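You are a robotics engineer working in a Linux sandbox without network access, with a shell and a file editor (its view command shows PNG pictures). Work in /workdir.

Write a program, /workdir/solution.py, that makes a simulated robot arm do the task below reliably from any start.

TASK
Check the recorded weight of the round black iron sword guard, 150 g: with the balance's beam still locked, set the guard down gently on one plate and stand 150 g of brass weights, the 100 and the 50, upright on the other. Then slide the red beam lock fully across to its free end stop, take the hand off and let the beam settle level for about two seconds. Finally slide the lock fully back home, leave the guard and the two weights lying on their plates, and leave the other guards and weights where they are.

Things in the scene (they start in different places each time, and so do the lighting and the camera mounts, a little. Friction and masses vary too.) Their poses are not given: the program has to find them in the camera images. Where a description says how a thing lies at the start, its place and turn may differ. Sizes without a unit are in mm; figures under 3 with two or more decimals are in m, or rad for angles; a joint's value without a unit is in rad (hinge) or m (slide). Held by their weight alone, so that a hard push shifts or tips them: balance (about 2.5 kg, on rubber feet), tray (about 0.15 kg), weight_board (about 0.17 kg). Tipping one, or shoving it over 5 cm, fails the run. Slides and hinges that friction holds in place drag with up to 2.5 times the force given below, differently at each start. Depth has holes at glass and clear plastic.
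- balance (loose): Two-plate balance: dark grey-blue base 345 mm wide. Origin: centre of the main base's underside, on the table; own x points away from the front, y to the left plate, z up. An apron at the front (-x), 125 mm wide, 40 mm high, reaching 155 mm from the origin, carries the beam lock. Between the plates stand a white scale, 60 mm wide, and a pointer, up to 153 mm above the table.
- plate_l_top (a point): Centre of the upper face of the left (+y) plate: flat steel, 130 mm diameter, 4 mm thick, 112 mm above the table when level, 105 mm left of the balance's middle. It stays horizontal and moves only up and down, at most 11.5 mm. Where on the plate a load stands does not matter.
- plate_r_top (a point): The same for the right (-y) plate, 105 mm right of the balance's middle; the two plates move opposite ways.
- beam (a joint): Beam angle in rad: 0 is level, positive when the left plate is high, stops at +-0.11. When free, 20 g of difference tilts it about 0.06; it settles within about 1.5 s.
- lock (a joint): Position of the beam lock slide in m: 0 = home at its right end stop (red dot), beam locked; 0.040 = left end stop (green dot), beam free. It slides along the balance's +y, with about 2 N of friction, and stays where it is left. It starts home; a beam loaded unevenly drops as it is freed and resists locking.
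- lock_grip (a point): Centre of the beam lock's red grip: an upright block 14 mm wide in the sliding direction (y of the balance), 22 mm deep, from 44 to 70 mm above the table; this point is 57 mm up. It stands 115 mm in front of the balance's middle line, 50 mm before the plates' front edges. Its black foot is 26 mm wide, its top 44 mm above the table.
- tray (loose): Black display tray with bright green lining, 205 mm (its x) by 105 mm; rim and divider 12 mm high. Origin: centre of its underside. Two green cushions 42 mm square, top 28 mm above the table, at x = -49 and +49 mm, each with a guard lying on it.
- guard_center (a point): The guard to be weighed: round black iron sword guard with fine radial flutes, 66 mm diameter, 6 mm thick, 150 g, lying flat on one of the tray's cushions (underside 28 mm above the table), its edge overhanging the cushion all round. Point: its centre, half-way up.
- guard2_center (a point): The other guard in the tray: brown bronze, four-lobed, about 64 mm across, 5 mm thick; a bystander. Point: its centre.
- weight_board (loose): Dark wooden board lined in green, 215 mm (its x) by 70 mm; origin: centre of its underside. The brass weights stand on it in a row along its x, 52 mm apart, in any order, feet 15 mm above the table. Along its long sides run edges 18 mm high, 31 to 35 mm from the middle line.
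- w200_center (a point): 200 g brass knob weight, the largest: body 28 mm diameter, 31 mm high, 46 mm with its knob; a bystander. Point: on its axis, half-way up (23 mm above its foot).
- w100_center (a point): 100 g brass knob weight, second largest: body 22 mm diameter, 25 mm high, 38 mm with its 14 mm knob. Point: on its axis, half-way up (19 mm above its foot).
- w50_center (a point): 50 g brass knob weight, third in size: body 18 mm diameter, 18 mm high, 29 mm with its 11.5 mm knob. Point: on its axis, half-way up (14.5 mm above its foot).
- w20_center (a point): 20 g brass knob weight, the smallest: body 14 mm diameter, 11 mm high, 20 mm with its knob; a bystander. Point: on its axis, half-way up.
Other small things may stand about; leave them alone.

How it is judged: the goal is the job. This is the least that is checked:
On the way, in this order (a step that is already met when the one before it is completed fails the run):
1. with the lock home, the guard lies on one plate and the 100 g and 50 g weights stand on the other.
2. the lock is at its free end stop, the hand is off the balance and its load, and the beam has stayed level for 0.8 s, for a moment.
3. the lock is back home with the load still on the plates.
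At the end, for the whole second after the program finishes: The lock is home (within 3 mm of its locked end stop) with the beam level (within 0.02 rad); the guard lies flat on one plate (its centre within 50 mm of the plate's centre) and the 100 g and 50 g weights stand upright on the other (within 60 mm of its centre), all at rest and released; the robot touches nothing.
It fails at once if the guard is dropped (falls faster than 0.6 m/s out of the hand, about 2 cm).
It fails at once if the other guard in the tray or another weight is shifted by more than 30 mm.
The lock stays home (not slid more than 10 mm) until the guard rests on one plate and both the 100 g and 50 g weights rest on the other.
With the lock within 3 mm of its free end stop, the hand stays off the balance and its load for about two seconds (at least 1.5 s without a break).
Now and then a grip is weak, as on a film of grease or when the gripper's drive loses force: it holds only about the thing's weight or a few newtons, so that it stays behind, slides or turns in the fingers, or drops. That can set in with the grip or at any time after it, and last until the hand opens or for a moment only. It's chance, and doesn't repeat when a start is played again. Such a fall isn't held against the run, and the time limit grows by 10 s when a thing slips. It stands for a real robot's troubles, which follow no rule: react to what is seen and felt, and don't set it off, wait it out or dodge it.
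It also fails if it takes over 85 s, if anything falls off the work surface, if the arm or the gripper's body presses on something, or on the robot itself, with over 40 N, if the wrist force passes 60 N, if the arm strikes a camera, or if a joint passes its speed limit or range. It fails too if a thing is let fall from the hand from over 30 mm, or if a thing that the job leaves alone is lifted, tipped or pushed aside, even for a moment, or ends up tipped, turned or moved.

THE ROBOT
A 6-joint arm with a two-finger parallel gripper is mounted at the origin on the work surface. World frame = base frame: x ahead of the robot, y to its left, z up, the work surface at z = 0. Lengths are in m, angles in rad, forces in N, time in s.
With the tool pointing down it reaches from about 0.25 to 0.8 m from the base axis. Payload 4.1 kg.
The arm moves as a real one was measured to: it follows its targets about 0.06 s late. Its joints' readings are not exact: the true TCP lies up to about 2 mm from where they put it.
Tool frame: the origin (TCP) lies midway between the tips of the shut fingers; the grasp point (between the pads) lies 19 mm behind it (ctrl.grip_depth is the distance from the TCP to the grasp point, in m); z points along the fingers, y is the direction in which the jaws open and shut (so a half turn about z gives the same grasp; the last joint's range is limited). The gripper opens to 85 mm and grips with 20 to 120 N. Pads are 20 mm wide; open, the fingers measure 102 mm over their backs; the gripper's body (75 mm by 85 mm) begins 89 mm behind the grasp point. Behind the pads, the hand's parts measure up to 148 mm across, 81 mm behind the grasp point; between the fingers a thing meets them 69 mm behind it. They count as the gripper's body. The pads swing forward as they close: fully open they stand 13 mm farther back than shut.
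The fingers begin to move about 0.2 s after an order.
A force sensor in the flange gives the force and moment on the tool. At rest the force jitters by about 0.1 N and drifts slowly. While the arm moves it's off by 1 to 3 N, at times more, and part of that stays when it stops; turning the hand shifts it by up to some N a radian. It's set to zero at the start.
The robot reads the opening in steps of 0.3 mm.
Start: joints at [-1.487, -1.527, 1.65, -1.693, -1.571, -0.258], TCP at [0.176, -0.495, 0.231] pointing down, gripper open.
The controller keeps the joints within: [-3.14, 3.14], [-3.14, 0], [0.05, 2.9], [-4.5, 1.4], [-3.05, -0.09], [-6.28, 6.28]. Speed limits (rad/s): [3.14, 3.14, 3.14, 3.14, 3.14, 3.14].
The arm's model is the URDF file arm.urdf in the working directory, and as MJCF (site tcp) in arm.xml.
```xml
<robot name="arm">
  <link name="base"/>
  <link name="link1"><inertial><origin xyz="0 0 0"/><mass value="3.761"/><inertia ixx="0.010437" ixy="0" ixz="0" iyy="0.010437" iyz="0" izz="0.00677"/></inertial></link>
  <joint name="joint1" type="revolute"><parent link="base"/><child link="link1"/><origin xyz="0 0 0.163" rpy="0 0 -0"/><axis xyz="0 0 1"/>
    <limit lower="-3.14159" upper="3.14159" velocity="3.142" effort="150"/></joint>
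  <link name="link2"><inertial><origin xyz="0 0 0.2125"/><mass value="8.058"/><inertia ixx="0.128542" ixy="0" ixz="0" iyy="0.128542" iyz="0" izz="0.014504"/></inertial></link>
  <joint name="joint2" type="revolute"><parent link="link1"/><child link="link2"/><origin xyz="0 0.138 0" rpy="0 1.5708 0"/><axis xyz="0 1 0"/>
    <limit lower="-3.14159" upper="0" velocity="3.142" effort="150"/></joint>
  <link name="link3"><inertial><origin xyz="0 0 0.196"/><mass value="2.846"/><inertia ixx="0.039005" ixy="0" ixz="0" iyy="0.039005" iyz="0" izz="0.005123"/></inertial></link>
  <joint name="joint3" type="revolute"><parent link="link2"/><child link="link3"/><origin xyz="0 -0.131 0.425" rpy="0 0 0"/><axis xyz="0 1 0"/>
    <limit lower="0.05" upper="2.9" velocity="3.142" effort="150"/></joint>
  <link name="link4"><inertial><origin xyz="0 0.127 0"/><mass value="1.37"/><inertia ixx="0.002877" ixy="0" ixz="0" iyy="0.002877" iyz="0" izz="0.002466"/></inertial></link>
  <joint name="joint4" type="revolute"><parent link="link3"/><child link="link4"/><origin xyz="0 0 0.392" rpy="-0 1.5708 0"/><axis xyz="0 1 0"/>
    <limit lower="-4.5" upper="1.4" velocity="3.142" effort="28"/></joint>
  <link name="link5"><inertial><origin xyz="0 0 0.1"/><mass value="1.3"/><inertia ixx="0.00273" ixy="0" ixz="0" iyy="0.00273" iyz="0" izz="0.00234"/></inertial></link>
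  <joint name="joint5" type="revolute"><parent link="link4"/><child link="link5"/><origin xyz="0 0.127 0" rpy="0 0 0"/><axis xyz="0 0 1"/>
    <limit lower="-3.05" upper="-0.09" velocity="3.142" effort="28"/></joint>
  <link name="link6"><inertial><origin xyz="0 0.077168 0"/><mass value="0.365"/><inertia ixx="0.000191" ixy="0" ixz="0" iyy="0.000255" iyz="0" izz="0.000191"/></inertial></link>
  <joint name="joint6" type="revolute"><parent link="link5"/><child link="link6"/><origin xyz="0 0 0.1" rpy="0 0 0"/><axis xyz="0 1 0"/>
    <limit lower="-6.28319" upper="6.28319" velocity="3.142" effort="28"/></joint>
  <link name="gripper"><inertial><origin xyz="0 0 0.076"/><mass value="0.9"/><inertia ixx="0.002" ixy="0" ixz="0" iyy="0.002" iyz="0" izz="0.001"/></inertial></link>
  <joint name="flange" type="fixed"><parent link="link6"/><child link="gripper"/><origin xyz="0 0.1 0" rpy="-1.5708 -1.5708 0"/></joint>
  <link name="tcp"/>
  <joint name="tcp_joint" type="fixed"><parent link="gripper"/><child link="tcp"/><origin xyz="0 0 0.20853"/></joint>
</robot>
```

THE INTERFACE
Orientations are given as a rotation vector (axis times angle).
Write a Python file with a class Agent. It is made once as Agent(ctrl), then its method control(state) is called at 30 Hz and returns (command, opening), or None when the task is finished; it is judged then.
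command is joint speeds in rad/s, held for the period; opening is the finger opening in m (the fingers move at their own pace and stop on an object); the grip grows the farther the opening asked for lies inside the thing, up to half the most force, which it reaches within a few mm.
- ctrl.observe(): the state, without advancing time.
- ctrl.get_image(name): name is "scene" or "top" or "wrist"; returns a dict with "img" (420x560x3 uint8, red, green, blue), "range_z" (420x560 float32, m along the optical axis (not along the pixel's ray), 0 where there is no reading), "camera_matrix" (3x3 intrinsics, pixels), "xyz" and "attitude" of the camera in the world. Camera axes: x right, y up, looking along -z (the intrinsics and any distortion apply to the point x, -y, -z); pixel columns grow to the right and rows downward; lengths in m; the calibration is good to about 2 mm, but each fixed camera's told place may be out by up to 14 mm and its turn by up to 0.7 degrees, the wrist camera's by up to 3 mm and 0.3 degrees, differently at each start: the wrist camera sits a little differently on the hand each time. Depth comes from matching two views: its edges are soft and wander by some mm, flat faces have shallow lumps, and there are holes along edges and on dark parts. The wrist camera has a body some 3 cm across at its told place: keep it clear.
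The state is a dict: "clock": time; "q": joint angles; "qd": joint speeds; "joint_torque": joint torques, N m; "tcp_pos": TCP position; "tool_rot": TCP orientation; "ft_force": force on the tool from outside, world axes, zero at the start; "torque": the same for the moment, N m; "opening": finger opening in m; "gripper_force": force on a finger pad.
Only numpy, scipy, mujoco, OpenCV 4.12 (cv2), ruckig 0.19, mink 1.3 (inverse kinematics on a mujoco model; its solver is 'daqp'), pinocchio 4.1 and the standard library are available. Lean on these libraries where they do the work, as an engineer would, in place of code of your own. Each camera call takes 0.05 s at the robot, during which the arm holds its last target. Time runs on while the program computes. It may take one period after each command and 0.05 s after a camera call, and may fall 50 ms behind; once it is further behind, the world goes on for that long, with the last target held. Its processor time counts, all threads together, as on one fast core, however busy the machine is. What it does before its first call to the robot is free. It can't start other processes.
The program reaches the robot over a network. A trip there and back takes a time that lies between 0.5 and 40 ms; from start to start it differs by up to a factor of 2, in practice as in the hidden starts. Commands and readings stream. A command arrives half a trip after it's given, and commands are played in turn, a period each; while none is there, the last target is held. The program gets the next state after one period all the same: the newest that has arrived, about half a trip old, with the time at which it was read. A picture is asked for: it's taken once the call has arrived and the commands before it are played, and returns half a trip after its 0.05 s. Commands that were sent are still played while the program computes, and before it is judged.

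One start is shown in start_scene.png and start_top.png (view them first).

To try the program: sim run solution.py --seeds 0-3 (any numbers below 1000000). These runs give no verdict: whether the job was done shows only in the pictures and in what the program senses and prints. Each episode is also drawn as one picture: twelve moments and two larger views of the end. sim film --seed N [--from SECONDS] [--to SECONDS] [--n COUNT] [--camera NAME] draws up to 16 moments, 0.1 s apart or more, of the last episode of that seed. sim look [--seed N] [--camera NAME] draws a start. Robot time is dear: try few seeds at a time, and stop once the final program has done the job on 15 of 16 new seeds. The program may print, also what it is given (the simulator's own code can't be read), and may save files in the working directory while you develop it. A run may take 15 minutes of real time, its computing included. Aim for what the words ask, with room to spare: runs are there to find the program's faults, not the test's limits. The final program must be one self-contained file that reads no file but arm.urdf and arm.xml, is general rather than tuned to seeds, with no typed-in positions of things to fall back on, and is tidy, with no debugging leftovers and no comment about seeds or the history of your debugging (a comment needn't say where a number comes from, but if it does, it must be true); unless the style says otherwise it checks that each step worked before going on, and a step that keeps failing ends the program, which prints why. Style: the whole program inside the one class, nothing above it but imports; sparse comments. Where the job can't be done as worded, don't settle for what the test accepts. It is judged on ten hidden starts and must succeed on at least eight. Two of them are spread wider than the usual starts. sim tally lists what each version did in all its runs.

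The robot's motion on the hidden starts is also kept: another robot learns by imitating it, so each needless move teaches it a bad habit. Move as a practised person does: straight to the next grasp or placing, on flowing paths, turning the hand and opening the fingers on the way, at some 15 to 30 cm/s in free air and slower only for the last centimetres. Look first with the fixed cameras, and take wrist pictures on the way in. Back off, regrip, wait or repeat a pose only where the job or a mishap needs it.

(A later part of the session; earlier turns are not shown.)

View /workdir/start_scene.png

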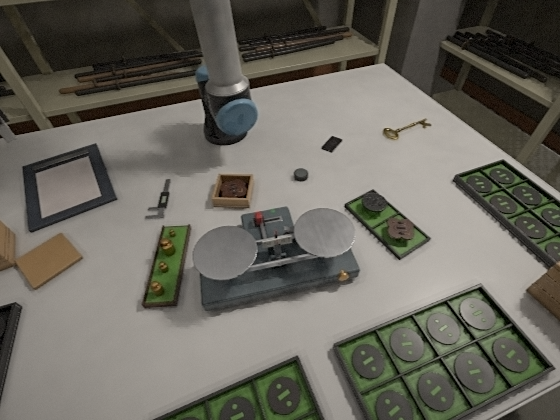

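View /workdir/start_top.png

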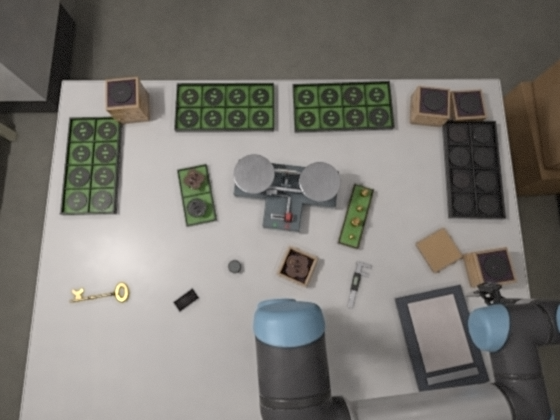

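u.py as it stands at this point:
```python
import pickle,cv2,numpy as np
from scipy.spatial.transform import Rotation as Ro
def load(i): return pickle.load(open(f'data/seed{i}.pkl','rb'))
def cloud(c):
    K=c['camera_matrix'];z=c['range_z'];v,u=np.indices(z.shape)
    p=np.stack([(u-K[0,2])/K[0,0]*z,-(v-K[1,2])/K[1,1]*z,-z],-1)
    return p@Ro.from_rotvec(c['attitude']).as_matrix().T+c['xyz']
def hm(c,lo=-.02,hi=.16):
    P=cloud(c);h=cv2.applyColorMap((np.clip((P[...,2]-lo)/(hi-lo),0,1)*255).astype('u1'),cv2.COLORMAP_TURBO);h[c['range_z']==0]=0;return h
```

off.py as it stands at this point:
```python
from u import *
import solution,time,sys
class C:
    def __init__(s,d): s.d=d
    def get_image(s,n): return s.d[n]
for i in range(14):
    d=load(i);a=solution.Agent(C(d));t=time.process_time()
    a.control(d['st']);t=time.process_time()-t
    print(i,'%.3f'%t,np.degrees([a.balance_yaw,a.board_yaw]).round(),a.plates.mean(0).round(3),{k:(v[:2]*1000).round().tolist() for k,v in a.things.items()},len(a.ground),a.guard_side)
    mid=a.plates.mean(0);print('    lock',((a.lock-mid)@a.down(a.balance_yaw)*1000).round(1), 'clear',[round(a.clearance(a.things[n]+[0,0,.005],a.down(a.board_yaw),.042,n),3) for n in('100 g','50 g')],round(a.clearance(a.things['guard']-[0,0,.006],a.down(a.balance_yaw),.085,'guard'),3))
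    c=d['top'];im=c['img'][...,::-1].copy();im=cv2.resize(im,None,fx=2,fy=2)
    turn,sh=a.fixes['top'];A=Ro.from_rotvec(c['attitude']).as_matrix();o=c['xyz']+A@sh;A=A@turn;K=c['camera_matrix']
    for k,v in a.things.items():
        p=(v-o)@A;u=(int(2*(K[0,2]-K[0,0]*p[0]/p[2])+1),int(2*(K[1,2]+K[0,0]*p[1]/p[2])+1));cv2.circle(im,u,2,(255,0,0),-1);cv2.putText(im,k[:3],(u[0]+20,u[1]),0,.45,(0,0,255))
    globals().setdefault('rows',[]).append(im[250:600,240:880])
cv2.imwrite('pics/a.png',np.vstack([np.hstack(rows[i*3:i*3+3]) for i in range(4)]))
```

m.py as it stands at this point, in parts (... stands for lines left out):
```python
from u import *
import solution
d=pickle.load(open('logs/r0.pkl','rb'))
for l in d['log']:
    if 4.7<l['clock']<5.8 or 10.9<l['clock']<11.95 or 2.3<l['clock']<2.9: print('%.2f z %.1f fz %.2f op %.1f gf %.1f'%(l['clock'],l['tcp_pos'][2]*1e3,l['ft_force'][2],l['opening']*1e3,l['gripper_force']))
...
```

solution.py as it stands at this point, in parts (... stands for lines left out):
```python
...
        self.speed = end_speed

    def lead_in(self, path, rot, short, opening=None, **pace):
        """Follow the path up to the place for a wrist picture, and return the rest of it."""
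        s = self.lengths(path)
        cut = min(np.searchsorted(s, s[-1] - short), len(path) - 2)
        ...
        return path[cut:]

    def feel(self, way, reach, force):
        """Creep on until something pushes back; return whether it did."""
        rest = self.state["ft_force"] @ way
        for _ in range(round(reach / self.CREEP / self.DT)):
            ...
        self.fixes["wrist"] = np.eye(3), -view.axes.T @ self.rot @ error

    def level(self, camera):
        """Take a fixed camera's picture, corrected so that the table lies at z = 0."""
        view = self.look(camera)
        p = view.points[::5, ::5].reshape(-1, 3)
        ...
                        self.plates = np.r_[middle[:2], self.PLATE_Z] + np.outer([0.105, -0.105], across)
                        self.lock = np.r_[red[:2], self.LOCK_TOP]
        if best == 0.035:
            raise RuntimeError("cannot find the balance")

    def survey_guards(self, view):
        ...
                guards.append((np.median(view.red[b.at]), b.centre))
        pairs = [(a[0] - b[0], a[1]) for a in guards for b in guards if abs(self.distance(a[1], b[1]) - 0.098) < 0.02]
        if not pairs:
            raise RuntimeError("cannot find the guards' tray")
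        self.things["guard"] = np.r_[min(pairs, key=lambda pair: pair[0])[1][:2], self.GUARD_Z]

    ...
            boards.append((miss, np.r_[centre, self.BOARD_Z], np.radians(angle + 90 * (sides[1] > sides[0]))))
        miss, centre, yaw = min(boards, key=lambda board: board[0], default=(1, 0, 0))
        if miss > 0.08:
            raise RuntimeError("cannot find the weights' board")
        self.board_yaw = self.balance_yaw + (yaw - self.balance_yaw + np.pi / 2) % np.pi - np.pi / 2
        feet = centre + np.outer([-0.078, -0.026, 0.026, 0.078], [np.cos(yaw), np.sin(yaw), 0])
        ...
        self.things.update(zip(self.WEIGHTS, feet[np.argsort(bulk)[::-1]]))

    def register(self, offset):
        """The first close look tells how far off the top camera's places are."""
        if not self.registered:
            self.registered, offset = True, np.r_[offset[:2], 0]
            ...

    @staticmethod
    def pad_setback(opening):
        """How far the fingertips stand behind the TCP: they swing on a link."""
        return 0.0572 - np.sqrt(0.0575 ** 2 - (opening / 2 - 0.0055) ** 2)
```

```bash
cd /workdir; cp solution.py v1.py; cat > solution.py <<'E'
from types import SimpleNamespace

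import cv2
import mink
import mujoco
import numpy as np
import ruckig
from scipy import ndimage, optimize
from scipy.spatial.transform import Rotation


class Agent:
    """Weighs the iron guard against the 100 g and 50 g weights. The steps are generators of commands."""

    DT = 1 / 30
    UP = np.array([0.0, 0.0, 1.0])
    CRUISE, APPROACH, LOOK_SPEED, CREEP = 0.28, 0.18, 0.08, 0.010
    PLATE_Z, SCALE_Z, BOARD_Z, CUSHION_Z = 0.112, 0.153, 0.015, 0.028
    LOCK_TOP, LOCK_WIDTH, LOCK_TRAVEL, LOCK_GAP = 0.070, 0.014, 0.040, 0.028
    HALF_PAD, SQUEEZE, TRIES = 0.010, 0.004, 4
    # Body diameter, body height, full height, knob diameter.
    SIZES = {"guard": (0.066, 0.006, 0.006, 0.0),
             "200 g": (0.028, 0.031, 0.046, 0.018), "100 g": (0.022, 0.025, 0.038, 0.014),
             "50 g": (0.018, 0.018, 0.029, 0.0115), "20 g": (0.014, 0.011, 0.020, 0.009)}
    WEIGHTS = ("200 g", "100 g", "50 g", "20 g")
    TURNS = np.radians([0] + [sign * angle for angle in range(15, 181, 15) for sign in (1, -1)])

    class Mishap(Exception):
        """A thing is not where it should be, and has to be looked for."""

    def __init__(self, ctrl):
        cv2.setNumThreads(1)
        self.ctrl = ctrl
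        model = mujoco.MjModel.from_xml_path("arm.xml")
        self.arm = mink.Configuration(model)
        self.ik_task = mink.FrameTask("tcp", "site", position_cost=1.0, orientation_cost=0.3)
        self.ik_limits = [mink.ConfigurationLimit(model)]
        self.fixes, self.things, self.disturbed = {}, {}, set()
        self.velocity, self.opening, self.held, self.registered = np.zeros(3), 0.085, None, False
        self.job = self.run()

    def control(self, state):
        self.state = state
        try:
            return next(self.job, None)
        except RuntimeError as trouble:
            print("Stopped:", trouble)
            return None

    # ---- the job ----

    def run(self):
        self.q = np.array(self.state["q"])
        self.arm.update(self.q)
        tcp = self.arm.get_transform_frame_to_world("tcp", "site")
        self.pos, self.rot = tcp.translation().copy(), tcp.rotation().as_matrix()
        self.calibrate_wrist()
        self.survey()
        order = ["guard", "100 g", "50 g"]
        if self.distance(self.things["guard"].foot, self.pos) > self.distance(self.things["100 g"].foot, self.pos):
            order = order[1:] + order[:1]
        mishaps = dict.fromkeys(order, 0)
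        while todo := [name for name in order if not self.on_plate(name)]:
            name = todo[0]
            try:
                if name in self.things:
                    yield from self.pick(name)
                    yield from self.place(name)
                else:
                    yield from self.search(name, self.plate_for(name))
            except self.Mishap as mishap:
                print(f"{name}: {mishap}")
                mishaps[name] += 1
                where = np.array(self.state["tcp_pos"])
                yield from self.let_go(name)
                if mishaps[name] > self.TRIES:
                    raise RuntimeError(f"the {name} keeps failing: {mishap}")
                yield from self.search(name, where)
        yield from self.weigh()

    def plate_for(self, name):
        return self.plates[self.guard_side if name == "guard" else 1 - self.guard_side]

    def on_plate(self, name):
        pose, plate = self.things.get(name), self.plate_for(name)
        return (pose is not None and pose.axis[2] > 0.98 and abs(pose.foot[2] - plate[2]) < 0.007
                and self.distance(pose.foot, plate) < (0.035 if name == "guard" else 0.046))

    def pick(self, name):
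        width = self.SIZES[name][0]
        opening = min(width + 0.020, 0.085)
        guess = self.things[name]
        if name in self.disturbed:
            rot, goal = self.down(self.balance_yaw), guess.foot
        else:
            rot, goal, opening = self.choose_grasp(name, guess)
        rest = yield from self.lead_in(self.arc(goal, rot, opening, 0.045, name), rot, 0.095, opening=opening)
        view = self.look("wrist")
        pose = self.see(view, name, guess.foot, 0.045)
        if name in self.WEIGHTS and name not in self.disturbed:
            seen = self.identify(view, guess.foot if pose is None else pose.foot)
            if seen not in (name, None) and seen not in self.disturbed and not self.on_plate(seen):
                self.things[name], self.things[seen] = self.things[seen], guess
                self.mixups += 1
                if self.mixups > self.TRIES:
                    raise RuntimeError("cannot tell the weights apart")
                return (yield from self.pick(name))
        if pose is None:
            raise self.Mishap("not seen where it was expected")
        self.register(pose.foot - guess.foot)
        self.things[name] = pose
        if name in self.disturbed:
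            self.remap(view, name)
        planned = rot
        rot, goal, opening = self.choose_grasp(name, pose)
        if self.angle(rot, planned) < 0.3 and self.distance(goal, rest[-1]) < 0.04:
            path = self.bend(rest, goal)
        else:
            path = self.arc(goal, rot, opening, 0.045, name)
        if not (yield from self.follow(path, rot, opening, self.APPROACH, slow_end=0.05, wary=12.0,
                                       then=width - self.SQUEEZE)):
            raise self.Mishap("the fingers met something on the way down")
        yield from self.grip(width, opening)
        del self.things[name]
        self.held = SimpleNamespace(name=name, foot=(pose.foot - self.pos) @ self.rot, axis=pose.axis @ self.rot)

    def grip(self, width, opening):
        for _ in range(self.TRIES):
            self.opening, top = width - self.SQUEEZE, self.pos[2] + 0.001
            for _ in range(round(0.8 / self.DT)):
                # The pads swing down as they squeeze, so the hand gives way.
                rise = min(top - self.pos[2], 0.0005) if self.state["opening"] < width + 0.012 else 0.0
                yield from self.step(self.pos + rise * self.UP)
                if self.state["gripper_force"] > 12:
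                    return
            if self.empty(width):
                raise self.Mishap("the fingers closed on nothing")
            self.opening = opening
            yield from self.follow(self.line(self.pos, np.r_[self.pos[:2], top - 0.001]))
            yield from self.wait(0.35)
        raise self.Mishap("the grip stays weak")

    def empty(self, width):
        return self.state["gripper_force"] < 0.3 and self.state["opening"] < width - 0.6 * self.SQUEEZE

    def place(self, name):
        width, plate = self.SIZES[name][0], self.plate_for(name)
        rot, goal = self.choose_placing(name, plate)
        rest = yield from self.lead_in(self.arc(goal, rot, width, 0.03), rot, 0.036, slow_start=0.06)
        view = self.look("wrist")
        plate = np.r_[plate[:2], self.plate_height(view, plate)]
        turned = self.see_held(view)
        rot, goal = self.choose_placing(name, plate)
        if turned:
            yield from self.follow(self.arc(goal + 0.02 * self.UP, rot, width, 0.02), rot, cruise=self.APPROACH)
            rest = self.line(self.pos, goal)
        if (yield from self.follow(self.bend(rest, goal), rot, cruise=0.10, slow_end=0.03, end_speed=self.CREEP, wary=6.0)):
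            if not (yield from self.feel(-self.UP, 0.012, 2.0)):
                raise RuntimeError(f"the {name} did not meet its plate")
        spot = self.pos + self.rot @ self.held.foot
        self.held, self.opening = None, min(width + 0.018, 0.085)
        for _ in range(30):
            yield from self.step()
            if self.state["opening"] > width + 0.004:
                break
        view = self.look("wrist")
        self.things[name] = self.see(view, name, spot, 0.03)
        self.recheck_partner(view, name)
        if not self.on_plate(name):
            raise self.Mishap("not resting on its plate")

    def partner(self, name):
        """The other weight, if it already stands on the plate."""
        other = {"100 g": "50 g", "50 g": "100 g"}.get(name)
        return other if other and self.on_plate(other) else None

    def recheck_partner(self, view, name):
        if other := self.partner(name):
            self.things[other] = self.see(view, other, self.things[other].foot, 0.02)
            if self.things[other] is None:
                del self.things[other]
            if not self.on_plate(other):
                self.disturbed.add(other)

    def let_go(self, name):
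        self.held = None
        self.things.pop(name, None)
        self.disturbed.add(name)
        yield from self.brake()
        self.opening = min(self.SIZES[name][0] + 0.020, 0.085)
        yield from self.wait(0.3)

    def search(self, name, where):
        """Look where the thing was lost, then where the fixed cameras see something new, then all around."""
        def places():
            yield where
            yield from self.changes(name, where)[:3]
            for way in ([-1, 0, 0], [0, 1, 0], [1, 0, 0], [0, -1, 0]):
                yield where + 0.13 * np.array(way)

        self.disturbed.add(name)
        for place in places():
            radius = np.hypot(*place[:2])
            goal = np.r_[place[:2] * np.clip(radius, 0.28, 0.76) / radius, 0.0]
            goal[2] = max(self.floor(goal[None], 0.06, self.obstacles())[0] + 0.05, 0.16)
            rot = self.down(self.balance_yaw)
            yield from self.follow(self.arc(goal, rot, 0.085, 0.0), rot, 0.085)
            before = None
            for _ in range(8):
                yield from self.wait(0.2)
                pose = self.see(self.look("wrist"), name, goal, 0.3)
                if pose is None or before is not None and self.distance(pose.foot, before.foot) < 0.003:
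                    break
                before = pose
            if pose is not None:
                self.things[name] = pose
                return
        raise RuntimeError(f"cannot find the {name} again")

    def weigh(self):
        rot = self.down(self.balance_yaw)
        across, dip = np.cross(self.UP, rot[:, 0]), 0.018 * self.UP
        path = self.arc(self.lock - dip, rot, self.LOCK_GAP, 0.03)
        rest = yield from self.lead_in(path, rot, 0.07, opening=self.LOCK_GAP)
        self.lock = home = self.see_lock(self.look("wrist"))
        yield from self.slide(home + self.LOCK_TRAVEL * across, across, self.bend(rest, home - dip), dip)
        yield from self.wait(1.6)
        for _ in range(4):
            view = self.look("wrist")
            tilt = (self.plate_height(view, self.plates[0]) - self.plate_height(view, self.plates[1])) / 0.21
            if abs(tilt) < 0.02:
                break
            yield from self.wait(0.5)
        yield from self.slide(home, -across, self.line(self.pos, self.lock - dip), dip)
        if abs(tilt) >= 0.02:
            raise RuntimeError(f"the beam did not settle level ({tilt:+.3f} rad); it is locked again")
        print(f"The beam settled level ({tilt:+.3f} rad): the guard weighs 150 g.")

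    def slide(self, end, way, descent, dip):
        """Straddle the lock's grip, push it to the end stop with one pad, and lift the hand off."""
        slack = (self.LOCK_GAP - self.LOCK_WIDTH) / 2
        for _ in range(self.TRIES):
            stopped = False
            if (yield from self.follow(descent, cruise=self.APPROACH, slow_end=0.06, wary=12.0)):
                near_end = self.pos + way * ((end - self.pos) @ way + slack - 0.003)
                if (yield from self.follow(self.line(self.pos, near_end), cruise=0.06, end_speed=self.CREEP, wary=15.0)):
                    stopped = yield from self.feel(way, 0.008, 4.0)
            back = self.pos - way * slack
            self.lock = np.r_[back[:2], end[2]]
            yield from self.follow(self.curve(self.pos, back, back, self.lock + 0.03 * self.UP), cruise=self.APPROACH)
            self.lock = self.see_lock(self.look("wrist"))
            if stopped and (end - self.lock) @ way < 0.002:
                return
            descent = self.bend(self.line(self.pos, self.pos - dip), self.lock - dip)
        raise RuntimeError("the lock does not reach its end stop")

    # ---- planning ----

    def choose_grasp(self, name, pose):
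        width = self.SIZES[name][0]
        foot, axis = pose.foot, pose.axis
        yaw = self.balance_yaw if name == "guard" or name in self.disturbed else self.board_yaw
        if name == "guard" or axis[2] > 0.7:
            tip = (0.0005 if name == "guard" else 0.004) - self.pad_setback(width)
            lean = self.between(self.UP, axis)
            options = [(lean @ self.down(yaw + turn), foot + tip * axis) for turn in self.TURNS[:13]]
        else:
            # A weight on its side is taken slantwise, so that the opposite slant stands it up.
            jaws = np.cross(self.UP, axis) / np.hypot(*axis[:2])
            options = []
            for slant in np.radians([45, 35, 55, 25, 15]):
                to_axis = min(slant + np.arcsin(axis[2]), np.pi / 2)
                fingers = -np.cos(to_axis) * np.cross(axis, jaws) - np.sin(to_axis) * axis
                depth = (width / 2 - 0.0015 - self.HALF_PAD * np.sin(slant)) / np.cos(slant)
                along = self.HALF_PAD * np.cos(to_axis) + depth * np.sin(to_axis) + 0.003
                rots = [np.column_stack([np.cross(y, fingers), y, fingers]) for y in (jaws, -jaws)]
                rots.sort(key=lambda rot: self.angle(rot, self.rot))
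                options += [(rot, foot + along * axis + depth * fingers) for rot in rots]
        openings = [min(width + 0.020, 0.085)] + [width + 0.009] * (name in self.disturbed)
        return self.clearest([(*option, opening) for opening in openings for option in options], name)

    def choose_placing(self, name, plate):
        upright = self.between(self.rot @ self.held.axis, self.UP) @ self.rot
        spot = plate.copy()
        if other := self.partner(name):
            away = np.r_[(plate - self.things[other].foot)[:2], 0.0]
            offset = np.linalg.norm(away)
            spot += away / offset * np.clip(0.044 - offset, 0.015, 0.038)
        elif name != "guard":
            spot += 0.022 * np.cross(self.UP, upright[:, 1])
        options = []
        for turn in self.TURNS:
            rot = Rotation.from_rotvec(turn * self.UP).as_matrix() @ upright
            pos = spot - rot @ self.held.foot
            pos[2] += 0.002 + max(spot[2] - self.lowest(pos, rot, self.SIZES[name][0]), 0.0)
            options.append((rot, pos, min(self.SIZES[name][0] + 0.018, 0.085)))
        return self.clearest(options, name)[:2]

    def clearest(self, options, name):
        """The first (rotation, place, opening) with room to spare, or else the one with the most room."""
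        points, gaps = self.obstacles(name), []
        points = points[self.distance(points, options[0][1]) < 0.35]
        for rot, pos, opening in options:
            gaps.append(self.clearance(points, rot, pos, opening) if self.reachable(rot, pos) else -1.0)
            if gaps[-1] > 0.008:
                break
        if max(gaps) < -0.003:
            raise RuntimeError(f"there is no room for the hand at the {name}")
        return options[int(np.argmax(gaps))]

    def clearance(self, points, rot, pos, opening):
        points, gap = points[points[:, 2] > self.lowest(pos, rot, opening) + 0.003], 1.0
        for lift in [0.0] if rot[2, 2] < -0.99 else np.arange(0, 0.13, 0.015):
            x, y, z = ((points - pos - lift * self.UP) @ rot).T
            wide = np.interp(-z, [0.06, 0.085], [opening / 2 + 0.009, 0.074])
            deep = np.interp(-z, [0.06, 0.085, 0.10, 0.108, 0.16, 0.17], [0.011, 0.02, 0.02, 0.04, 0.04, 0.09])
            gap = np.max([np.abs(x) - deep, np.abs(y) - wide, z], axis=0).min(initial=gap)
        return gap

    def reachable(self, rot, pos):
        wrist = pos - 0.3085 * rot[:, 2]
        radius = np.hypot(*wrist[:2])
        sideways = np.cross(self.UP, wrist) @ rot[:, 2] / radius
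        if rot[2, 2] < -0.99:
            return 0.22 < radius < 0.83
        return 0.3 < radius < 0.77 and abs(sideways) < 0.85 and rot[2, 2] < -0.15

    def lowest(self, pos, rot, opening):
        return pos[2] - rot[2, 2] * self.pad_setback(opening) - self.HALF_PAD * abs(rot[2, 0])

    def obstacles(self, skip=None):
        points = [self.ground]
        around = np.linspace(0, 2 * np.pi, 12, endpoint=False)
        ring = np.column_stack([np.cos(around), np.sin(around), 0 * around])
        for name, pose in self.things.items():
            if name != skip:
                width, _, height, _ = self.SIZES[name]
                points.append(pose.foot + ring * width / 2 + height * self.UP)
        return np.vstack(points)

    def floor(self, track, radius, points):
        """The least safe height of the fingertips at each place of the track."""
        points = points[np.all(np.abs(points - (track[0] + track[-1]) / 2)[:, :2]
                               < np.abs(track[0] - track[-1])[:2] / 2 + radius, axis=1) & (points[:, 2] > 0.025)]
        near = (track[:, :1] - points[:, 0]) ** 2 + (track[:, 1:2] - points[:, 1]) ** 2 < radius ** 2
        return (near * points[:, 2]).max(axis=1, initial=0.025) + 0.02

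    def arc(self, goal, rot, opening, drop, skip=None):
        """The lowest rounded path to the goal that clears everything; its last stretch goes straight down."""
        slanted = max(rot[2, 2], self.rot[2, 2]) > -0.95
        radius = 0.2 if slanted else max(opening, self.opening) / 2 + 0.022
        floor = self.floor(self.curve(self.pos, self.pos, goal, goal)[::8], radius, self.obstacles())
        first, last = self.pos.copy(), goal.copy()
        first[2], last[2] = max(first[2], floor[0]), max(goal[2] + drop, floor[-1])
        bulge = min(0.03, self.distance(first, last) / 4)
        least = max(first[2] + bulge * (first[2] > self.pos[2]), last[2] + bulge * (drop > 0))
        for top in least + np.arange(0, 0.25, 0.01):
            bow = self.curve(first, np.r_[first[:2], top], np.r_[last[:2], top], last)
            if np.all(bow[::8, 2] > floor - 0.004):
                break
        return np.vstack([self.line(self.pos, first)[:-1], bow, self.line(last, goal)[1:]])

    def bend(self, path, goal):
        s = self.lengths(path)
        return path + np.outer(self.ease(s / (0.55 * s[-1])), goal - path[-1])

    # ---- motion ----

    def step(self, pos=None, rot=None):
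        if self.held and self.empty(self.SIZES[self.held.name][0]):
            raise self.Mishap("slipped out of the fingers")
        pos = self.pos if pos is None else pos
        self.velocity, self.pos = (pos - self.pos) / self.DT, pos
        self.rot = self.rot if rot is None else rot
        self.ik_task.set_target(mink.SE3.from_rotation_and_translation(mink.SO3.from_matrix(self.rot), pos))
        self.arm.update(self.q)
        for _ in range(2):
            move = mink.solve_ik(self.arm, [self.ik_task], 1.0, "daqp", damping=1e-6, limits=self.ik_limits)
            self.arm.integrate_inplace(move, 1.0)
        rates = (self.arm.q - self.q) / self.DT
        rates /= max(1.0, np.abs(rates).max() / 2.3)
        self.q = self.q + rates * self.DT
        yield rates, self.opening

    def wait(self, seconds):
        for _ in range(round(seconds / self.DT)):
            yield from self.step()

    def brake(self):
        for share, velocity in zip((0.75, 0.5, 0.25, 0.0), [self.velocity] * 4):
            yield from self.step(self.pos + share * velocity * self.DT)

    def follow(self, path, rot=None, opening=None, cruise=CRUISE, slow_start=None, slow_end=None, end_speed=0.0,
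               wary=np.inf, then=None):
        """Move along the path, turning to rot on the way. Stops and returns False at a force of `wary` against it.

        The fingers are ordered to `opening` once the hand has risen clear, and to `then` just before it arrives.
        """
        s = self.lengths(path)
        if s[-1] < 1e-4:
            return True
        even = np.linspace(0, s[-1], max(int(s[-1] / 0.001), 8))
        path, s, ds = np.column_stack([np.interp(even, s, c) for c in path.T]), even, even[1]
        start = self.rot
        turn = Rotation.from_matrix((start if rot is None else rot) @ start.T).as_rotvec()
        begin = s[np.argmax(self.distance(path, path[0]) > 0.002)]
        finish = s[::-1][np.argmax(self.distance(path[::-1], path[-1]) > 0.002)]
        share = self.ease((s - begin) / (finish - begin) if finish > begin + 0.002 else s / s[-1])
        heading = np.gradient(path, ds, axis=0)
        bow = ndimage.uniform_filter1d(np.linalg.norm(np.gradient(heading, ds, axis=0), axis=1), 9)
        limit = np.minimum(cruise, np.sqrt(1.5 / (np.abs(bow) + 1e-6)))
        limit = np.minimum(limit, 1.5 / (np.linalg.norm(turn) * np.gradient(share, ds) + 1e-6))
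        for zone, speed in ((s < 0.003, slow_start), (s > s[-1] - 0.003, slow_end)):
            limit[zone] = np.minimum(limit[zone], speed or cruise)
        ramp = 2 * 0.9 * s
        limit = np.sqrt(np.minimum(np.minimum.accumulate(limit ** 2 - ramp) + ramp,
                                   np.minimum.accumulate((limit ** 2 + ramp)[::-1])[::-1] - ramp))
        # Ruckig paces the time that the path takes at its speed limits, which smooths the start and the stop.
        clock = np.r_[0, np.cumsum(2 * ds / (limit[1:] + limit[:-1]))]
        pace, plan = ruckig.InputParameter(1), ruckig.Trajectory(1)
        pace.current_position, pace.target_position = [0.0], [clock[-1]]
        brisk = min(1.0, 2 * np.sqrt(clock[-1]), 4 * clock[-1])
        pace.current_velocity = [np.clip(self.velocity @ heading[0] / limit[0], 0.0, brisk)]
        pace.target_velocity = [min(end_speed / limit[-1], brisk)]
        pace.max_velocity, pace.max_acceleration, pace.max_jerk = [1.0], [6.0], [80.0]
        ruckig.Ruckig(1).calculate(pace, plan)
        count, rest = max(round(plan.duration / self.DT), 1), self.state["ft_force"]
        for k in range(1, count + 1):
            at = plan.at_time(plan.duration * k / count)[0][0]
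            part = np.interp(at, clock, share)
            if opening is not None and part > 0:
                self.opening = opening
            if then is not None and count - k < 4:
                self.opening = then
            yield from self.step(np.array([np.interp(at, clock, c) for c in path.T]),
                                 Rotation.from_rotvec(turn * part).as_matrix() @ start)
            if (rest - self.state["ft_force"]) @ heading[-1] > wary:
                yield from self.step(np.array(self.state["tcp_pos"]))
                self.velocity = np.zeros(3)
                return False
        return True

    def lead_in(self, path, rot, short, **manner):
        """Follow the path up to the place for a wrist picture, and return the rest of it."""
        s = self.lengths(path)
        cut = min(np.searchsorted(s, s[-1] - short), len(path) - 2)
        yield from self.follow(path[:cut + 1], rot, end_speed=self.LOOK_SPEED, **manner)
        return path[cut:]

    def feel(self, way, reach, force):
        """Creep on until something pushes back; return whether it did."""
        readings = [self.state["ft_force"] @ way]
        for _ in range(round(reach / self.CREEP / self.DT)):
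            yield from self.step(self.pos + way * self.CREEP * self.DT)
            readings.append(self.state["ft_force"] @ way)
            if np.median(readings[:5]) - readings[-1] > force:
                yield from self.step(self.pos - way * self.CREEP * 0.1)
                return True
        return False

    # ---- cameras ----

    def look(self, camera):
        shot = self.ctrl.get_image(camera)
        depth, k = shot["range_z"], shot["camera_matrix"]
        axes, origin = Rotation.from_rotvec(shot["attitude"]).as_matrix(), np.array(shot["xyz"])
        if camera in self.fixes:
            turn, shift = self.fixes[camera]
            axes, origin = axes @ turn, origin + axes @ shift
        depth = np.where(depth > 0, depth, np.float32(np.nan))
        right = np.float32((np.arange(depth.shape[1]) - k[0, 2]) / k[0, 0])
        up = np.float32((k[1, 2] - np.arange(depth.shape[0])) / k[1, 1])[:, None]
        points = cv2.transform(cv2.merge([right * depth, up * depth, -depth]), np.c_[axes, origin])
        r, g, b = (np.float32(plane) for plane in cv2.split(shot["img"]))
        return SimpleNamespace(points=points, z=points[..., 2], depth=depth, focal=k[0, 0], origin=origin, axes=axes,
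                               light=g, green=(g - np.maximum(r, b)) / (g + 10), warm=(r - b) / (r + 10),
                               red=(r - g) / (r + 10))

    def calibrate_wrist(self):
        """Find the wrist camera's offset from where it sees the open pads' faces, sides and rear ends."""
        view = self.look("wrist")
        p = (view.points[view.z > self.pos[2] - 0.01] - self.pos) @ self.rot
        pads = p[np.abs(p[:, 2] + 0.04) < 0.017]
        faces = pads[np.abs(pads[:, 0]) < 0.005, 1]
        y = (np.median(faces[faces < 0]) + np.median(faces[faces > 0])) / 2
        sides = (np.abs(np.abs(pads[:, 1] - y) - 0.0465) < 0.0015) & (pads[:, 0] > 0)
        x = np.median(pads[sides, 0]) - self.HALF_PAD
        rear = np.all(np.abs(p - [x, y - 0.045, -0.073]) < [0.008, 0.0008, 0.007], axis=1)
        error = np.clip(np.nan_to_num([x, y, np.median(p[rear, 2]) + 0.0758]), -0.004, 0.004)
        self.fixes["wrist"] = np.eye(3), -view.axes.T @ self.rot @ error
        self.mount = view.axes.T @ self.rot, view.axes.T @ (self.pos - view.origin + self.rot @ error)

    def level(self, camera):
        """Take a fixed camera's picture, corrected so that the table lies at z = 0."""
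        view = self.look(camera)
        p = view.points[::5, ::5].reshape(-1, 3)
        p = p[np.abs(p[:, 2]) < 0.04]
        rows, plane = np.c_[p[:, :2], np.ones(len(p))], np.array([0, 0, np.median(p[:, 2])])
        for band in (0.015, 0.008, 0.005, 0.004):
            on = np.abs(p[:, 2] - rows @ plane) < band
            plane = np.linalg.lstsq(rows[on], p[on, 2], rcond=None)[0]
        turn = Rotation.from_rotvec([-plane[1], plane[0], 0]).as_matrix()
        shift = -self.UP * (plane @ np.r_[view.origin[:2], 1])
        view.points = cv2.transform(view.points, np.c_[turn, view.origin + shift - turn @ view.origin])
        view.z = view.points[..., 2]
        self.fixes[camera] = view.axes.T @ turn @ view.axes, view.axes.T @ shift
        return view

    def blobs(self, view, mask, least, close=3, trim=1, most=50000):
        mask = cv2.morphologyEx(mask.astype(np.uint8), cv2.MORPH_CLOSE, np.ones((close, close), np.uint8))
        mask = cv2.morphologyEx(mask, cv2.MORPH_OPEN, np.ones((trim, trim), np.uint8))
        count, labels, stats, _ = cv2.connectedComponentsWithStats(mask)
        for k in range(1, count):
            left, top, w, h, size = stats[k]
            if not least <= size <= most:
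                continue
            rows, cols = np.nonzero(labels[top:top + h, left:left + w] == k)
            good = np.isfinite(view.z[rows + top, cols + left])
            if good.sum() >= least / 2:
                at = rows[good] + top, cols[good] + left
                points = view.points[at].astype(float)
                yield SimpleNamespace(at=at, points=points, centre=points.mean(axis=0),
                                      area=(np.median(view.depth[at]) / view.focal) ** 2 * size)

    # ---- the scene from the fixed cameras ----

    def survey(self):
        self.first_views = {camera: self.level(camera) for camera in ("top", "scene")}
        view = self.first_views["top"]
        self.survey_balance(view)
        self.survey_guards(view)
        self.survey_weights(view)
        self.guard_side = int(np.argmin(self.distance(self.plates, self.things["guard"].foot)
                                        - self.distance(self.plates, self.things["100 g"].foot)))
        arm = cv2.dilate((view.z > 0.19).astype(np.uint8), np.ones((9, 9), np.uint8)) > 0
        smooth = np.abs(view.z - cv2.medianBlur(np.nan_to_num(view.z), 3)) < 0.008
        points = self.thin(view.points[(view.z > 0.010) & smooth & ~arm].astype(float), 0.007)
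        for name, pose in self.things.items():
            points = points[self.distance(points, pose.foot) > (0.045 if name == "guard" else 0.036)]
        for plate in self.plates:
            points[self.distance(points, plate) < 0.07, 2] = self.PLATE_Z - 0.002
        left = (self.plates[0] - self.plates[1]) / 0.21
        scale = [self.plates.mean(axis=0) + y * left + x * np.cross(left, self.UP)
                 for y in np.linspace(-0.03, 0.03, 7) for x in (0.0, 0.02, 0.04)]
        self.ground = np.vstack([points, scale + (self.SCALE_Z - self.PLATE_Z) * self.UP])

    def survey_balance(self, view):
        discs = [b.centre for b in self.blobs(view, np.abs(view.z - self.PLATE_Z) < 0.009, 300, 3, 9)
                 if 0.007 < b.area < 0.017]
        reds = [b.centre for b in self.blobs(view, (view.red > 0.18) & (np.abs(view.z - 0.062) < 0.016), 5)]
        fits = []
        for left, right in [(a, b) for a in discs for b in discs if abs(self.distance(a, b) - 0.21) < 0.025]:
            across = np.r_[(left - right)[:2] / self.distance(left, right), 0]
            ahead, middle = np.cross(across, self.UP), np.r_[(left + right)[:2] / 2, self.PLATE_Z]
            lock = middle - 0.115 * ahead - self.LOCK_TRAVEL / 2 * across
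            fits += [(self.distance(red, lock), middle, across, ahead, lock) for red in reds]
        fits = [fit for fit in fits if fit[0] < 0.035]
        if not fits:
            raise RuntimeError("cannot find the balance")
        _, middle, across, ahead, lock = min(fits, key=lambda fit: fit[0])
        self.balance_yaw = np.arctan2(ahead[1], ahead[0])
        self.plates, self.lock = middle + np.outer([0.105, -0.105], across), np.r_[lock[:2], self.LOCK_TOP]

    def survey_guards(self, view):
        lining = view.points[view.green > 0.04]
        guards = [(np.median(view.red[b.at]), b.centre) for b in self.blobs(view, np.abs(view.z - 0.034) < 0.009, 100, 5, 7)
                  if 0.0015 < b.area < 0.005 and np.sum(self.distance(lining, b.centre) < 0.05) > 60]
        # Of the two guards on the cushions, the iron one is the less red.
        pairs = [(a[0] - b[0], a[1]) for a in guards for b in guards if abs(self.distance(a[1], b[1]) - 0.098) < 0.025]
        pairs = pairs or [guard for guard in guards if guard[0] < 0.07]
        if not pairs:
            raise RuntimeError("cannot find the guard")
        centre = min(pairs, key=lambda pair: pair[0])[1]
        self.things["guard"] = SimpleNamespace(foot=np.r_[centre[:2], self.CUSHION_Z], axis=self.UP)

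    def survey_weights(self, view):
        boards = []
        for least in (0.03, 0.06, 0.12):
            for b in self.blobs(view, (view.green > least) & (view.z < 0.07), 300, 5):
                centre, sides, angle = cv2.minAreaRect(np.float32(b.points[:, :2]))
                miss = abs(max(sides) - 0.212) + 3 * abs(min(sides) - 0.060)
                boards.append((miss, np.r_[centre, self.BOARD_Z], np.radians(angle + 90 * (sides[1] > sides[0]))))
        miss, centre, yaw = min(boards, key=lambda board: board[0], default=(1, None, None))
        if miss > 0.08:
            raise RuntimeError("cannot find the weights' board")
        self.board_yaw = self.balance_yaw + (yaw - self.balance_yaw + np.pi / 2) % np.pi - np.pi / 2
        feet = centre + np.outer([-0.078, -0.026, 0.026, 0.078], [np.cos(yaw), np.sin(yaw), 0])
        brass = view.points[(view.green < 0.03) & (view.warm > 0.15) & (view.z < 0.07)]
        bulk = [np.sum(brass[self.distance(brass, foot) < 0.02, 2] - 0.010) for foot in feet]
        for name, foot in zip(self.WEIGHTS, feet[np.argsort(bulk)[::-1]]):
            self.things[name] = SimpleNamespace(foot=foot, axis=self.UP)
        self.mixups = 0

    def register(self, offset):
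        """The first close look tells how far off the top camera's places are."""
        if not self.registered and not self.disturbed:
            self.registered, offset = True, np.r_[offset[:2], 0]
            self.ground, self.plates, self.lock = self.ground + offset, self.plates + offset, self.lock + offset
            for pose in self.things.values():
                pose.foot = pose.foot + offset

    def changes(self, name, where):
        """Places where a fixed camera now sees something like the lost thing, nearest first."""
        found, window = [], np.ones((3, 3), np.uint8)
        for camera, first in self.first_views.items():
            view = self.look(camera)
            if name == "guard":
                new, areas = view.light < 0.55 * cv2.erode(first.light, window), (0.001, 0.005)
            else:
                new, areas = (view.warm > cv2.dilate(first.warm, window) + 0.12) & (view.green < 0), (0.0001, 0.002)
            for b in self.blobs(view, new & (np.abs(view.z - 0.07) < 0.08), 8):
                if (areas[0] < b.area < areas[1] and np.nanmedian(view.z[b.at] - first.z[b.at]) > 0.003
                        and all(self.distance(b.centre, p) > 0.03 for p in found + [t.foot for t in self.things.values()])):
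                    found.append(b.centre)
        return sorted(found, key=lambda place: self.distance(place, where))

    # ---- close looks with the wrist camera ----

    def see(self, view, name, near, radius):
        """The thing's pose (middle of its underside, and axis) within the radius, or None."""
        poses = self.see_guards(view, near, radius) if name == "guard" else self.see_weights(view, name, near, radius)
        return next(poses, None)

    def see_guards(self, view, near, radius):
        valid = np.isfinite(view.depth).astype(np.float32)
        depth = np.nan_to_num(view.depth)
        fine, coarse = (cv2.blur(depth, (n, n)) / (cv2.blur(valid, (n, n)) + 1e-6) for n in (3, 9))
        edges = (np.abs(fine - coarse) > 0.0007) & (fine > 0.05)
        found = [b for b in self.blobs(view, ~edges & (view.green < 0.08), 1200, 1, 7, 25000)
                 if 0.0015 < b.area < 0.004 and self.distance(b.centre, near) < radius and np.median(view.red[b.at]) < 0.1]
        for b in sorted(found, key=lambda b: self.distance(b.centre, near)):
            pose, size = self.fit_disc(b.points, view.origin)
            old = self.ground[self.distance(self.ground, pose.foot) < 0.02, 2]
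            was_there = pose.foot[2] < 0.02 and len(old) > 12 and np.median(old) > pose.foot[2] + 0.003
            if 0.026 < size < 0.036 and not was_there:
                pose.axis = self.UP if pose.axis[2] > 0.997 else pose.axis
                yield pose

    def fit_disc(self, points, eye):
        points = points[::4]
        for band in (0.005, 0.002, 0.0015):
            middle = points.mean(axis=0)
            frame = np.linalg.eigh(np.cov(points.T))[1]
            off = np.abs((points - middle) @ frame[:, 0])
            points = points[off < max(band, np.median(off))]
        centre, size = cv2.minEnclosingCircle(np.float32((points - middle) @ frame[:, 1:] * 1000))
        axis = frame[:, 0] * np.sign(frame[:, 0] @ (eye - middle))
        return SimpleNamespace(foot=middle + frame[:, 1:] @ centre / 1000 - 0.0055 * axis, axis=axis), size / 1000

    def brass(self, view):
        yellow = view.warm - view.red
        return (view.warm > 0.14) & (yellow > 0.42 * view.warm) & (view.green < 0.0)

    def see_weights(self, view, name, near, radius):
        width = self.SIZES[name][0]
        others = [pose for other, pose in self.things.items() if other != name and other in self.WEIGHTS and pose]
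        mask = self.brass(view) & (view.depth > 0.15) & (view.z < 0.16)
        found = [b for b in self.blobs(view, mask, 80, 3, 5, 6000) if self.distance(b.centre, near) < radius + 0.01]
        for b in sorted(found, key=lambda b: self.distance(b.centre, near)):
            points = b.points
            for other in others if self.registered else []:
                points = points[self.distance(points, other.foot) > 0.016]
            if not 0.4 * width ** 2 < b.area * len(points) / len(b.points) < 3 * width ** 2:
                continue
            long = np.r_[np.linalg.eigh(np.cov(points[:, :2].T))[1][:, 1], 0]
            pose, misfit = self.fit_weight(points, name, view.origin, [self.UP, long, -long])
            if misfit < 0.0012:
                if pose.axis[2] > 0.97:
                    pose.foot, pose.axis = pose.foot + (pose.axis - self.UP) * self.SIZES[name][1], self.UP
                yield pose

    def fit_weight(self, points, name, eye, axes):
        width, body, height, knob = self.SIZES[name]
        points = points[::max(len(points) // 150, 1)]
        parts = np.array([[width / 2, 0, body], [knob / 4, 0, height], [knob / 2, height - 0.6 * (height - body), height]])
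        sight = points.mean(axis=0) - eye
        middle = points.mean(axis=0) + sight / np.linalg.norm(sight) * width / 2

        def unpack(x, frame):
            axis = frame @ np.r_[x[3:] / 20, 1]
            axis /= np.linalg.norm(axis)
            return middle + x[:3] / 1000 - axis * 0.45 * height, axis

        def gaps(x, frame):
            foot, axis = unpack(x, frame)
            along = (points - foot) @ axis
            radial = np.sqrt(np.abs(np.sum((points - foot) ** 2, axis=1) - along ** 2))
            a, b = radial - parts[:, :1], np.maximum(parts[:, 1:2] - along, along - parts[:, 2:])
            return 1000 * np.min(np.hypot(np.maximum(a, 0), np.maximum(b, 0)) + np.minimum(np.maximum(a, b), 0), axis=0)

        fits = []
        for axis in axes:
            frame = self.between(self.UP, axis)
            fit = optimize.least_squares(gaps, np.zeros(5), args=(frame,), loss="soft_l1", f_scale=0.5,
                                         ftol=1e-3, max_nfev=25)
            foot, axis = unpack(fit.x, frame)
            fits.append((SimpleNamespace(foot=foot, axis=axis), np.minimum(np.abs(fit.fun), 4).mean() / 1000))
            if fits[-1][1] < 0.0006:
                break
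        return min(fits, key=lambda fit: fit[1])

    def identify(self, view, foot):
        """Which weight stands on the board here, by its height."""
        points = view.points[self.brass(view) & (view.z > 0.022) & (view.z < 0.07)]
        points = points[self.distance(points, foot) < 0.024]
        if len(points) < 50:
            return None
        height = np.percentile(points[:, 2], 92) - self.BOARD_Z
        return min(self.WEIGHTS, key=lambda name: abs(self.SIZES[name][2] - height))

    def see_held(self, view):
        """Measure how the thing sits in the fingers; return whether it has turned."""
        held = self.held
        width, _, height, _ = self.SIZES[held.name]
        rot, pos = view.axes @ self.mount[0], view.origin + view.axes @ self.mount[1]
        eye = (view.origin - pos) @ rot
        mask = (view.depth < 0.245) & (view.z > self.PLATE_Z + 0.006)
        mask = mask if held.name == "guard" else mask & self.brass(view)
        p = (view.points[cv2.erode(mask.astype(np.uint8), np.ones((3, 3), np.uint8)) > 0] - pos) @ rot
        reach = np.hypot(*(p - held.foot - held.axis * height / 2)[:, ::2].T)
        p = p[(np.abs(p[:, 1]) < width / 2 - (0.005 if held.name == "guard" else 0.0015)) & (reach < width / 2 + 0.016)]
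        if len(p) < 100:
            return False
        if held.name == "guard":
            pose, _ = self.fit_disc(p, eye)
        else:
            axes = [Rotation.from_rotvec([0, turn, 0]).apply(held.axis) for turn in (0, 0.7, -0.7, 1.4, -1.4)]
            pose, misfit = self.fit_weight(p, held.name, eye, axes)
            if misfit > 0.0012:
                return False
        axis = pose.axis * [1, 0, 1] / np.hypot(*pose.axis[::2])
        turned = axis @ held.axis < np.cos(0.1 if held.name == "guard" else 0.2)
        if turned:
            held.foot, held.axis = pose.foot * [1, 0, 1], axis
        else:
            held.foot = held.foot + held.axis * ((pose.foot - held.foot) @ held.axis)
        return turned

    def remap(self, view, name):
        """Replace the map around a thing that has strayed with what the wrist camera sees there."""
        pose, (width, _, height, _) = self.things[name], self.SIZES[name]
        hand = cv2.dilate((view.depth < 0.21).astype(np.uint8), np.ones((13, 13), np.uint8)) > 0
        points = view.points[~hand & (view.z > 0.003) & (view.z < 0.09)].astype(float)
        points = points[self.distance(points, pose.foot) < 0.09]
        along = (points - pose.foot) @ pose.axis
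        radial = np.linalg.norm(points - pose.foot - np.outer(along, pose.axis), axis=1)
        own = (radial < width / 2 + 0.004) & (along > -0.015) & (along < height + 0.004)
        keep = (self.distance(self.ground, pose.foot) > 0.07) | (self.ground[:, 2] > 0.09)
        self.ground = np.vstack([self.ground[keep], self.thin(points[~own], 0.003)])

    def plate_height(self, view, plate):
        points = view.points[::3, ::3].reshape(-1, 3)
        points = points[(np.abs(points[:, 2] - self.PLATE_Z) < 0.015) & (self.distance(points, plate) < 0.06)]
        if len(points) < 30:
            raise RuntimeError("cannot see the balance's plate")
        return float(np.percentile(points[:, 2], 35))

    def see_lock(self, view):
        mask = (view.red > 0.15) & (np.abs(view.z - self.LOCK_TOP) < 0.005)
        found = [b for b in self.blobs(view, mask, 100, 7) if self.distance(b.centre, self.lock) < 0.06]
        if not found:
            raise RuntimeError("cannot see the lock")
        points = max(found, key=lambda b: b.area).points
        frame = self.down(self.balance_yaw)
        middle = np.percentile(points @ frame, [3, 97], axis=0).mean(axis=0) @ frame.T
        return np.r_[middle[:2], np.median(points[:, 2])]

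    # ---- geometry ----

    @staticmethod
    def distance(a, b):
        return np.hypot(a[..., 0] - b[..., 0], a[..., 1] - b[..., 1])

    @staticmethod
    def angle(a, b):
        return Rotation.from_matrix(a @ b.T).magnitude()

    @staticmethod
    def between(a, b):
        return Rotation.align_vectors([b], [a])[0].as_matrix()

    @staticmethod
    def thin(points, cell):
        """The highest point of each cell."""
        points = points[np.argsort(-points[:, 2])]
        return points[np.unique(np.round(points[:, :2] / cell) @ [1, 10000], return_index=True)[1]]

    @staticmethod
    def lengths(path):
        return np.r_[0, np.cumsum(np.linalg.norm(np.diff(path, axis=0), axis=1))]

    @staticmethod
    def ease(u):
        u = np.clip(u, 0, 1)
        return u * u * (3 - 2 * u)

    @staticmethod
    def line(a, b):
        return np.linspace(a, b, int(np.linalg.norm(b - a) / 0.001) + 2)

    @staticmethod
    def curve(a, b, c, d):
        u = np.linspace(0, 1, 241)[:, None]
        return (1 - u) ** 3 * a + 3 * u * (1 - u) ** 2 * b + 3 * u ** 2 * (1 - u) * c + u ** 3 * d

    @staticmethod
    def down(yaw):
        c, s = np.cos(yaw), np.sin(yaw)
        return np.array([[c, s, 0], [s, -c, 0], [0, 0, -1.0]])

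    @staticmethod
    def pad_setback(opening):
        """How far the fingertips stand behind the TCP: they swing on a link."""
        return 0.0572 - np.sqrt(0.0575 ** 2 - (opening / 2 - 0.0055) ** 2)
E
sed -i 's/rot, opening, 0.045, name)/rot, opening, 0.045)/; s/def arc(self, goal, rot, opening, drop, skip=None)/def arc(self, goal, rot, opening, drop)/' solution.py
cat > t1.py <<'E'
from u import *
import solution,time
from types import SimpleNamespace as N
np.set_printoptions(precision=4,suppress=True)
d=pickle.load(open('logs/r0.pkl','rb'));d0=load(0)
class C:
    def get_image(s,n): return s.d if s.d else d0[n]
c=C();c.d=None;a=solution.Agent(c);a.control(d0['st'])
S=[s for s in d['shots'] if s[0]=='wrist'][1:]
of=a.fit_weight
def ff(*x):
    r=of(*x);print('   fit',r);return r
a.fit_weight=ff
for k,name in enumerate(['guard']*3+['100 g']*3+['50 g']*3):
    c.d=S[k][2];t=time.process_time();v=a.look('wrist');t1=time.process_time()
    if k%3==1:
        a.held=N(name=name,foot=np.array([0,0,-.0067 if k<3 else .005]),axis=-a.UP);print(k,a.see_held(v),a.held,a.plate_height(v,a.plate_for(name)))
    else:
        p=a.see(v,name,a.things[name].foot if k%3==0 else S[k][3],.045);print(k,p,S[k][3],a.identify(v,p.foot) if k in(3,6) else '')
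        if k==0:a.register(p.foot-a.things[name].foot)
    print('      t',round(t1-t,3),round(time.process_time()-t1,3))
for k in(9,10,11):
    c.d=S[k][2];v=a.look('wrist');print(a.see_lock(v),[a.plate_height(v,p) for p in a.plates])
E
OMP_NUM_THREADS=1 python t1.py; OMP_NUM_THREADS=1 sed -i "s/v\[:2\]/v.foot[:2]/; /lock',/d; s/p=(v-o)/p=(v.foot-o)/" off.py;OMP_NUM_THREADS=1 python off.py
```

```text
0 namespace(foot=array([ 0.371 , -0.3386,  0.0276]), axis=array([0., 0., 1.])) [ 0.369  -0.3427  0.1143] 
      t 0.077 0.038
1 False namespace(name='guard', foot=array([ 0.    ,  0.    , -0.0065]), axis=array([-0., -0., -1.])) 0.11161796748638153
      t 0.037 0.016
2 namespace(foot=array([ 0.5538, -0.0777,  0.1103]), axis=array([0., 0., 1.])) [ 0.5515 -0.0775  0.1048] 
      t 0.004 0.014
   fit (namespace(foot=array([0.5637, 0.3676, 0.0155]), axis=array([ 0.0647, -0.0802,  0.9947])), np.float64(0.0009953843642747564))
3 namespace(foot=array([0.5654, 0.3656, 0.0154]), axis=array([0., 0., 1.])) [0.5714 0.3493 0.1119] 100 g
      t 0.004 0.042
   fit (namespace(foot=array([ 0.0001, -0.0004,  0.005 ]), axis=array([-0.0095, -0.0114, -0.9999])), np.float64(0.0007299165035698693))
4 False namespace(name='100 g', foot=array([0.   , 0.   , 0.005]), axis=array([-0., -0., -1.])) 0.11350519955158234
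      t 0.004 0.054
   fit (namespace(foot=array([0.602 , 0.1169, 0.1143]), axis=array([-0.0164,  0.0134,  0.9998])), np.float64(0.0005426920218619588))
5 namespace(foot=array([0.6016, 0.1172, 0.1143]), axis=array([0., 0., 1.])) [0.6016 0.1166 0.116 ] 
      t 0.004 0.01
   fit (namespace(foot=array([0.6505, 0.3002, 0.0152]), axis=array([-0.01  , -0.0409,  0.9991])), np.float64(0.0007448594670395697))
6 namespace(foot=array([0.6503, 0.2995, 0.0152]), axis=array([0., 0., 1.])) [0.6524 0.2884 0.1139] 50 g
      t 0.018 0.031
   fit (namespace(foot=array([-0.0005,  0.0005,  0.0047]), axis=array([ 0.0279, -0.0941, -0.9952])), np.float64(0.0008079267840094103))
7 False namespace(name='50 g', foot=array([0.    , 0.    , 0.0047]), axis=array([-0., -0., -1.])) 0.11280728131532669
      t 0.004 0.052
   fit (namespace(foot=array([0.5668, 0.1436, 0.1122]), axis=array([-0.0292,  0.0236,  0.9993])), np.float64(0.0005349143523693131))
8 namespace(foot=array([0.5663, 0.1441, 0.1122]), axis=array([0., 0., 1.])) [0.5666 0.1433 0.1154] 
      t 0.004 0.012
[0.4517 0.0229 0.0693] [0.11029885709285736, 0.11222829669713974]
[0.4569 0.0622 0.0692] [0.11049424111843109, 0.11220600455999374]
[0.4514 0.0227 0.0692] [0.11034103482961655, 0.11213228106498718]
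0 0.205 [ -8. -37.] [0.574 0.026 0.112] {'guard': [377.0, -338.0], '200 g': [621.0, 327.0], '100 g': [579.0, 359.0], '50 g': [662.0, 295.0], '20 g': [703.0, 264.0]} 9343 1
1 0.101 [ 7. 31.] [0.533 0.066 0.112] {'guard': [636.0, -248.0], '200 g': [305.0, 338.0], '100 g': [438.0, 418.0], '50 g': [394.0, 391.0], '20 g': [349.0, 365.0]} 9291 1
2 0.105 [-7. -6.] [ 0.629 -0.012  0.112] {'guard': [512.0, -330.0], '200 g': [464.0, 260.0], '100 g': [516.0, 254.0], '50 g': [361.0, 272.0], '20 g': [413.0, 266.0]} 9466 1
3 0.086 [1. 6.] [0.556 0.004 0.112] {'guard': [627.0, -280.0], '200 g': [504.0, 250.0], '100 g': [659.0, 267.0], '50 g': [607.0, 261.0], '20 g': [556.0, 255.0]} 9184 1
4 0.094 [ -7. -17.] [ 0.623 -0.036  0.112] {'guard': [454.0, -331.0], '200 g': [606.0, 227.0], '100 g': [507.0, 258.0], '50 g': [656.0, 212.0], '20 g': [557.0, 243.0]} 8963 1
5 0.094 [ -4. -14.] [0.668 0.05  0.112] {'guard': [539.0, 260.0], '200 g': [619.0, -407.0], '100 g': [467.0, -370.0], '50 g': [568.0, -395.0], '20 g': [518.0, -382.0]} 8876 0
6 0.209 [-2.  1.] [0.614 0.086 0.112] {'guard': [421.0, 440.0], '200 g': [535.0, -351.0], '100 g': [483.0, -352.0], '50 g': [431.0, -354.0], '20 g': [379.0, -355.0]} 9763 0
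7 0.247 [-4.  2.] [ 0.646 -0.057  0.112] {'guard': [548.0, -385.0], '200 g': [424.0, 370.0], '100 g': [528.0, 372.0], '50 g': [476.0, 371.0], '20 g': [580.0, 374.0]} 9511 1
8 0.287 [  5. -11.] [0.635 0.031 0.112] {'guard': [375.0, 348.0], '200 g': [473.0, -369.0], '100 g': [371.0, -350.0], '50 g': [422.0, -359.0], '20 g': [524.0, -378.0]} 9297 0
9 0.249 [ 4. -2.] [0.644 0.025 0.112] {'guard': [365.0, 265.0], '200 g': [490.0, -367.0], '100 g': [542.0, -369.0], '50 g': [438.0, -364.0], '20 g': [594.0, -371.0]} 9335 0
10 0.240 [ -6. -18.] [0.612 0.055 0.112] {'guard': [442.0, -274.0], '200 g': [439.0, 349.0], '100 g': [488.0, 333.0], '50 g': [538.0, 317.0], '20 g': [587.0, 301.0]} 8982 1
11 0.259 [ -7. -12.] [ 0.575 -0.087  0.112] {'guard': [383.0, 327.0], '200 g': [411.0, -327.0], '100 g': [462.0, -338.0], '50 g': [564.0, -360.0], '20 g': [513.0, -349.0]} 8938 0
12 0.084 [-6. 25.] [0.633 0.056 0.112] {'guard': [527.0, -196.0], '200 g': [370.0, 393.0], '100 g': [464.0, 437.0], '50 g': [511.0, 459.0], '20 g': [417.0, 415.0]} 9485 1
13 0.089 [-4. -4.] [ 0.611 -0.091  0.112] {'guard': [516.0, -375.0], '200 g': [435.0, 468.0], '100 g': [487.0, 464.0], '50 g': [383.0, 472.0], '20 g': [538.0, 461.0]} 9688 1
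```

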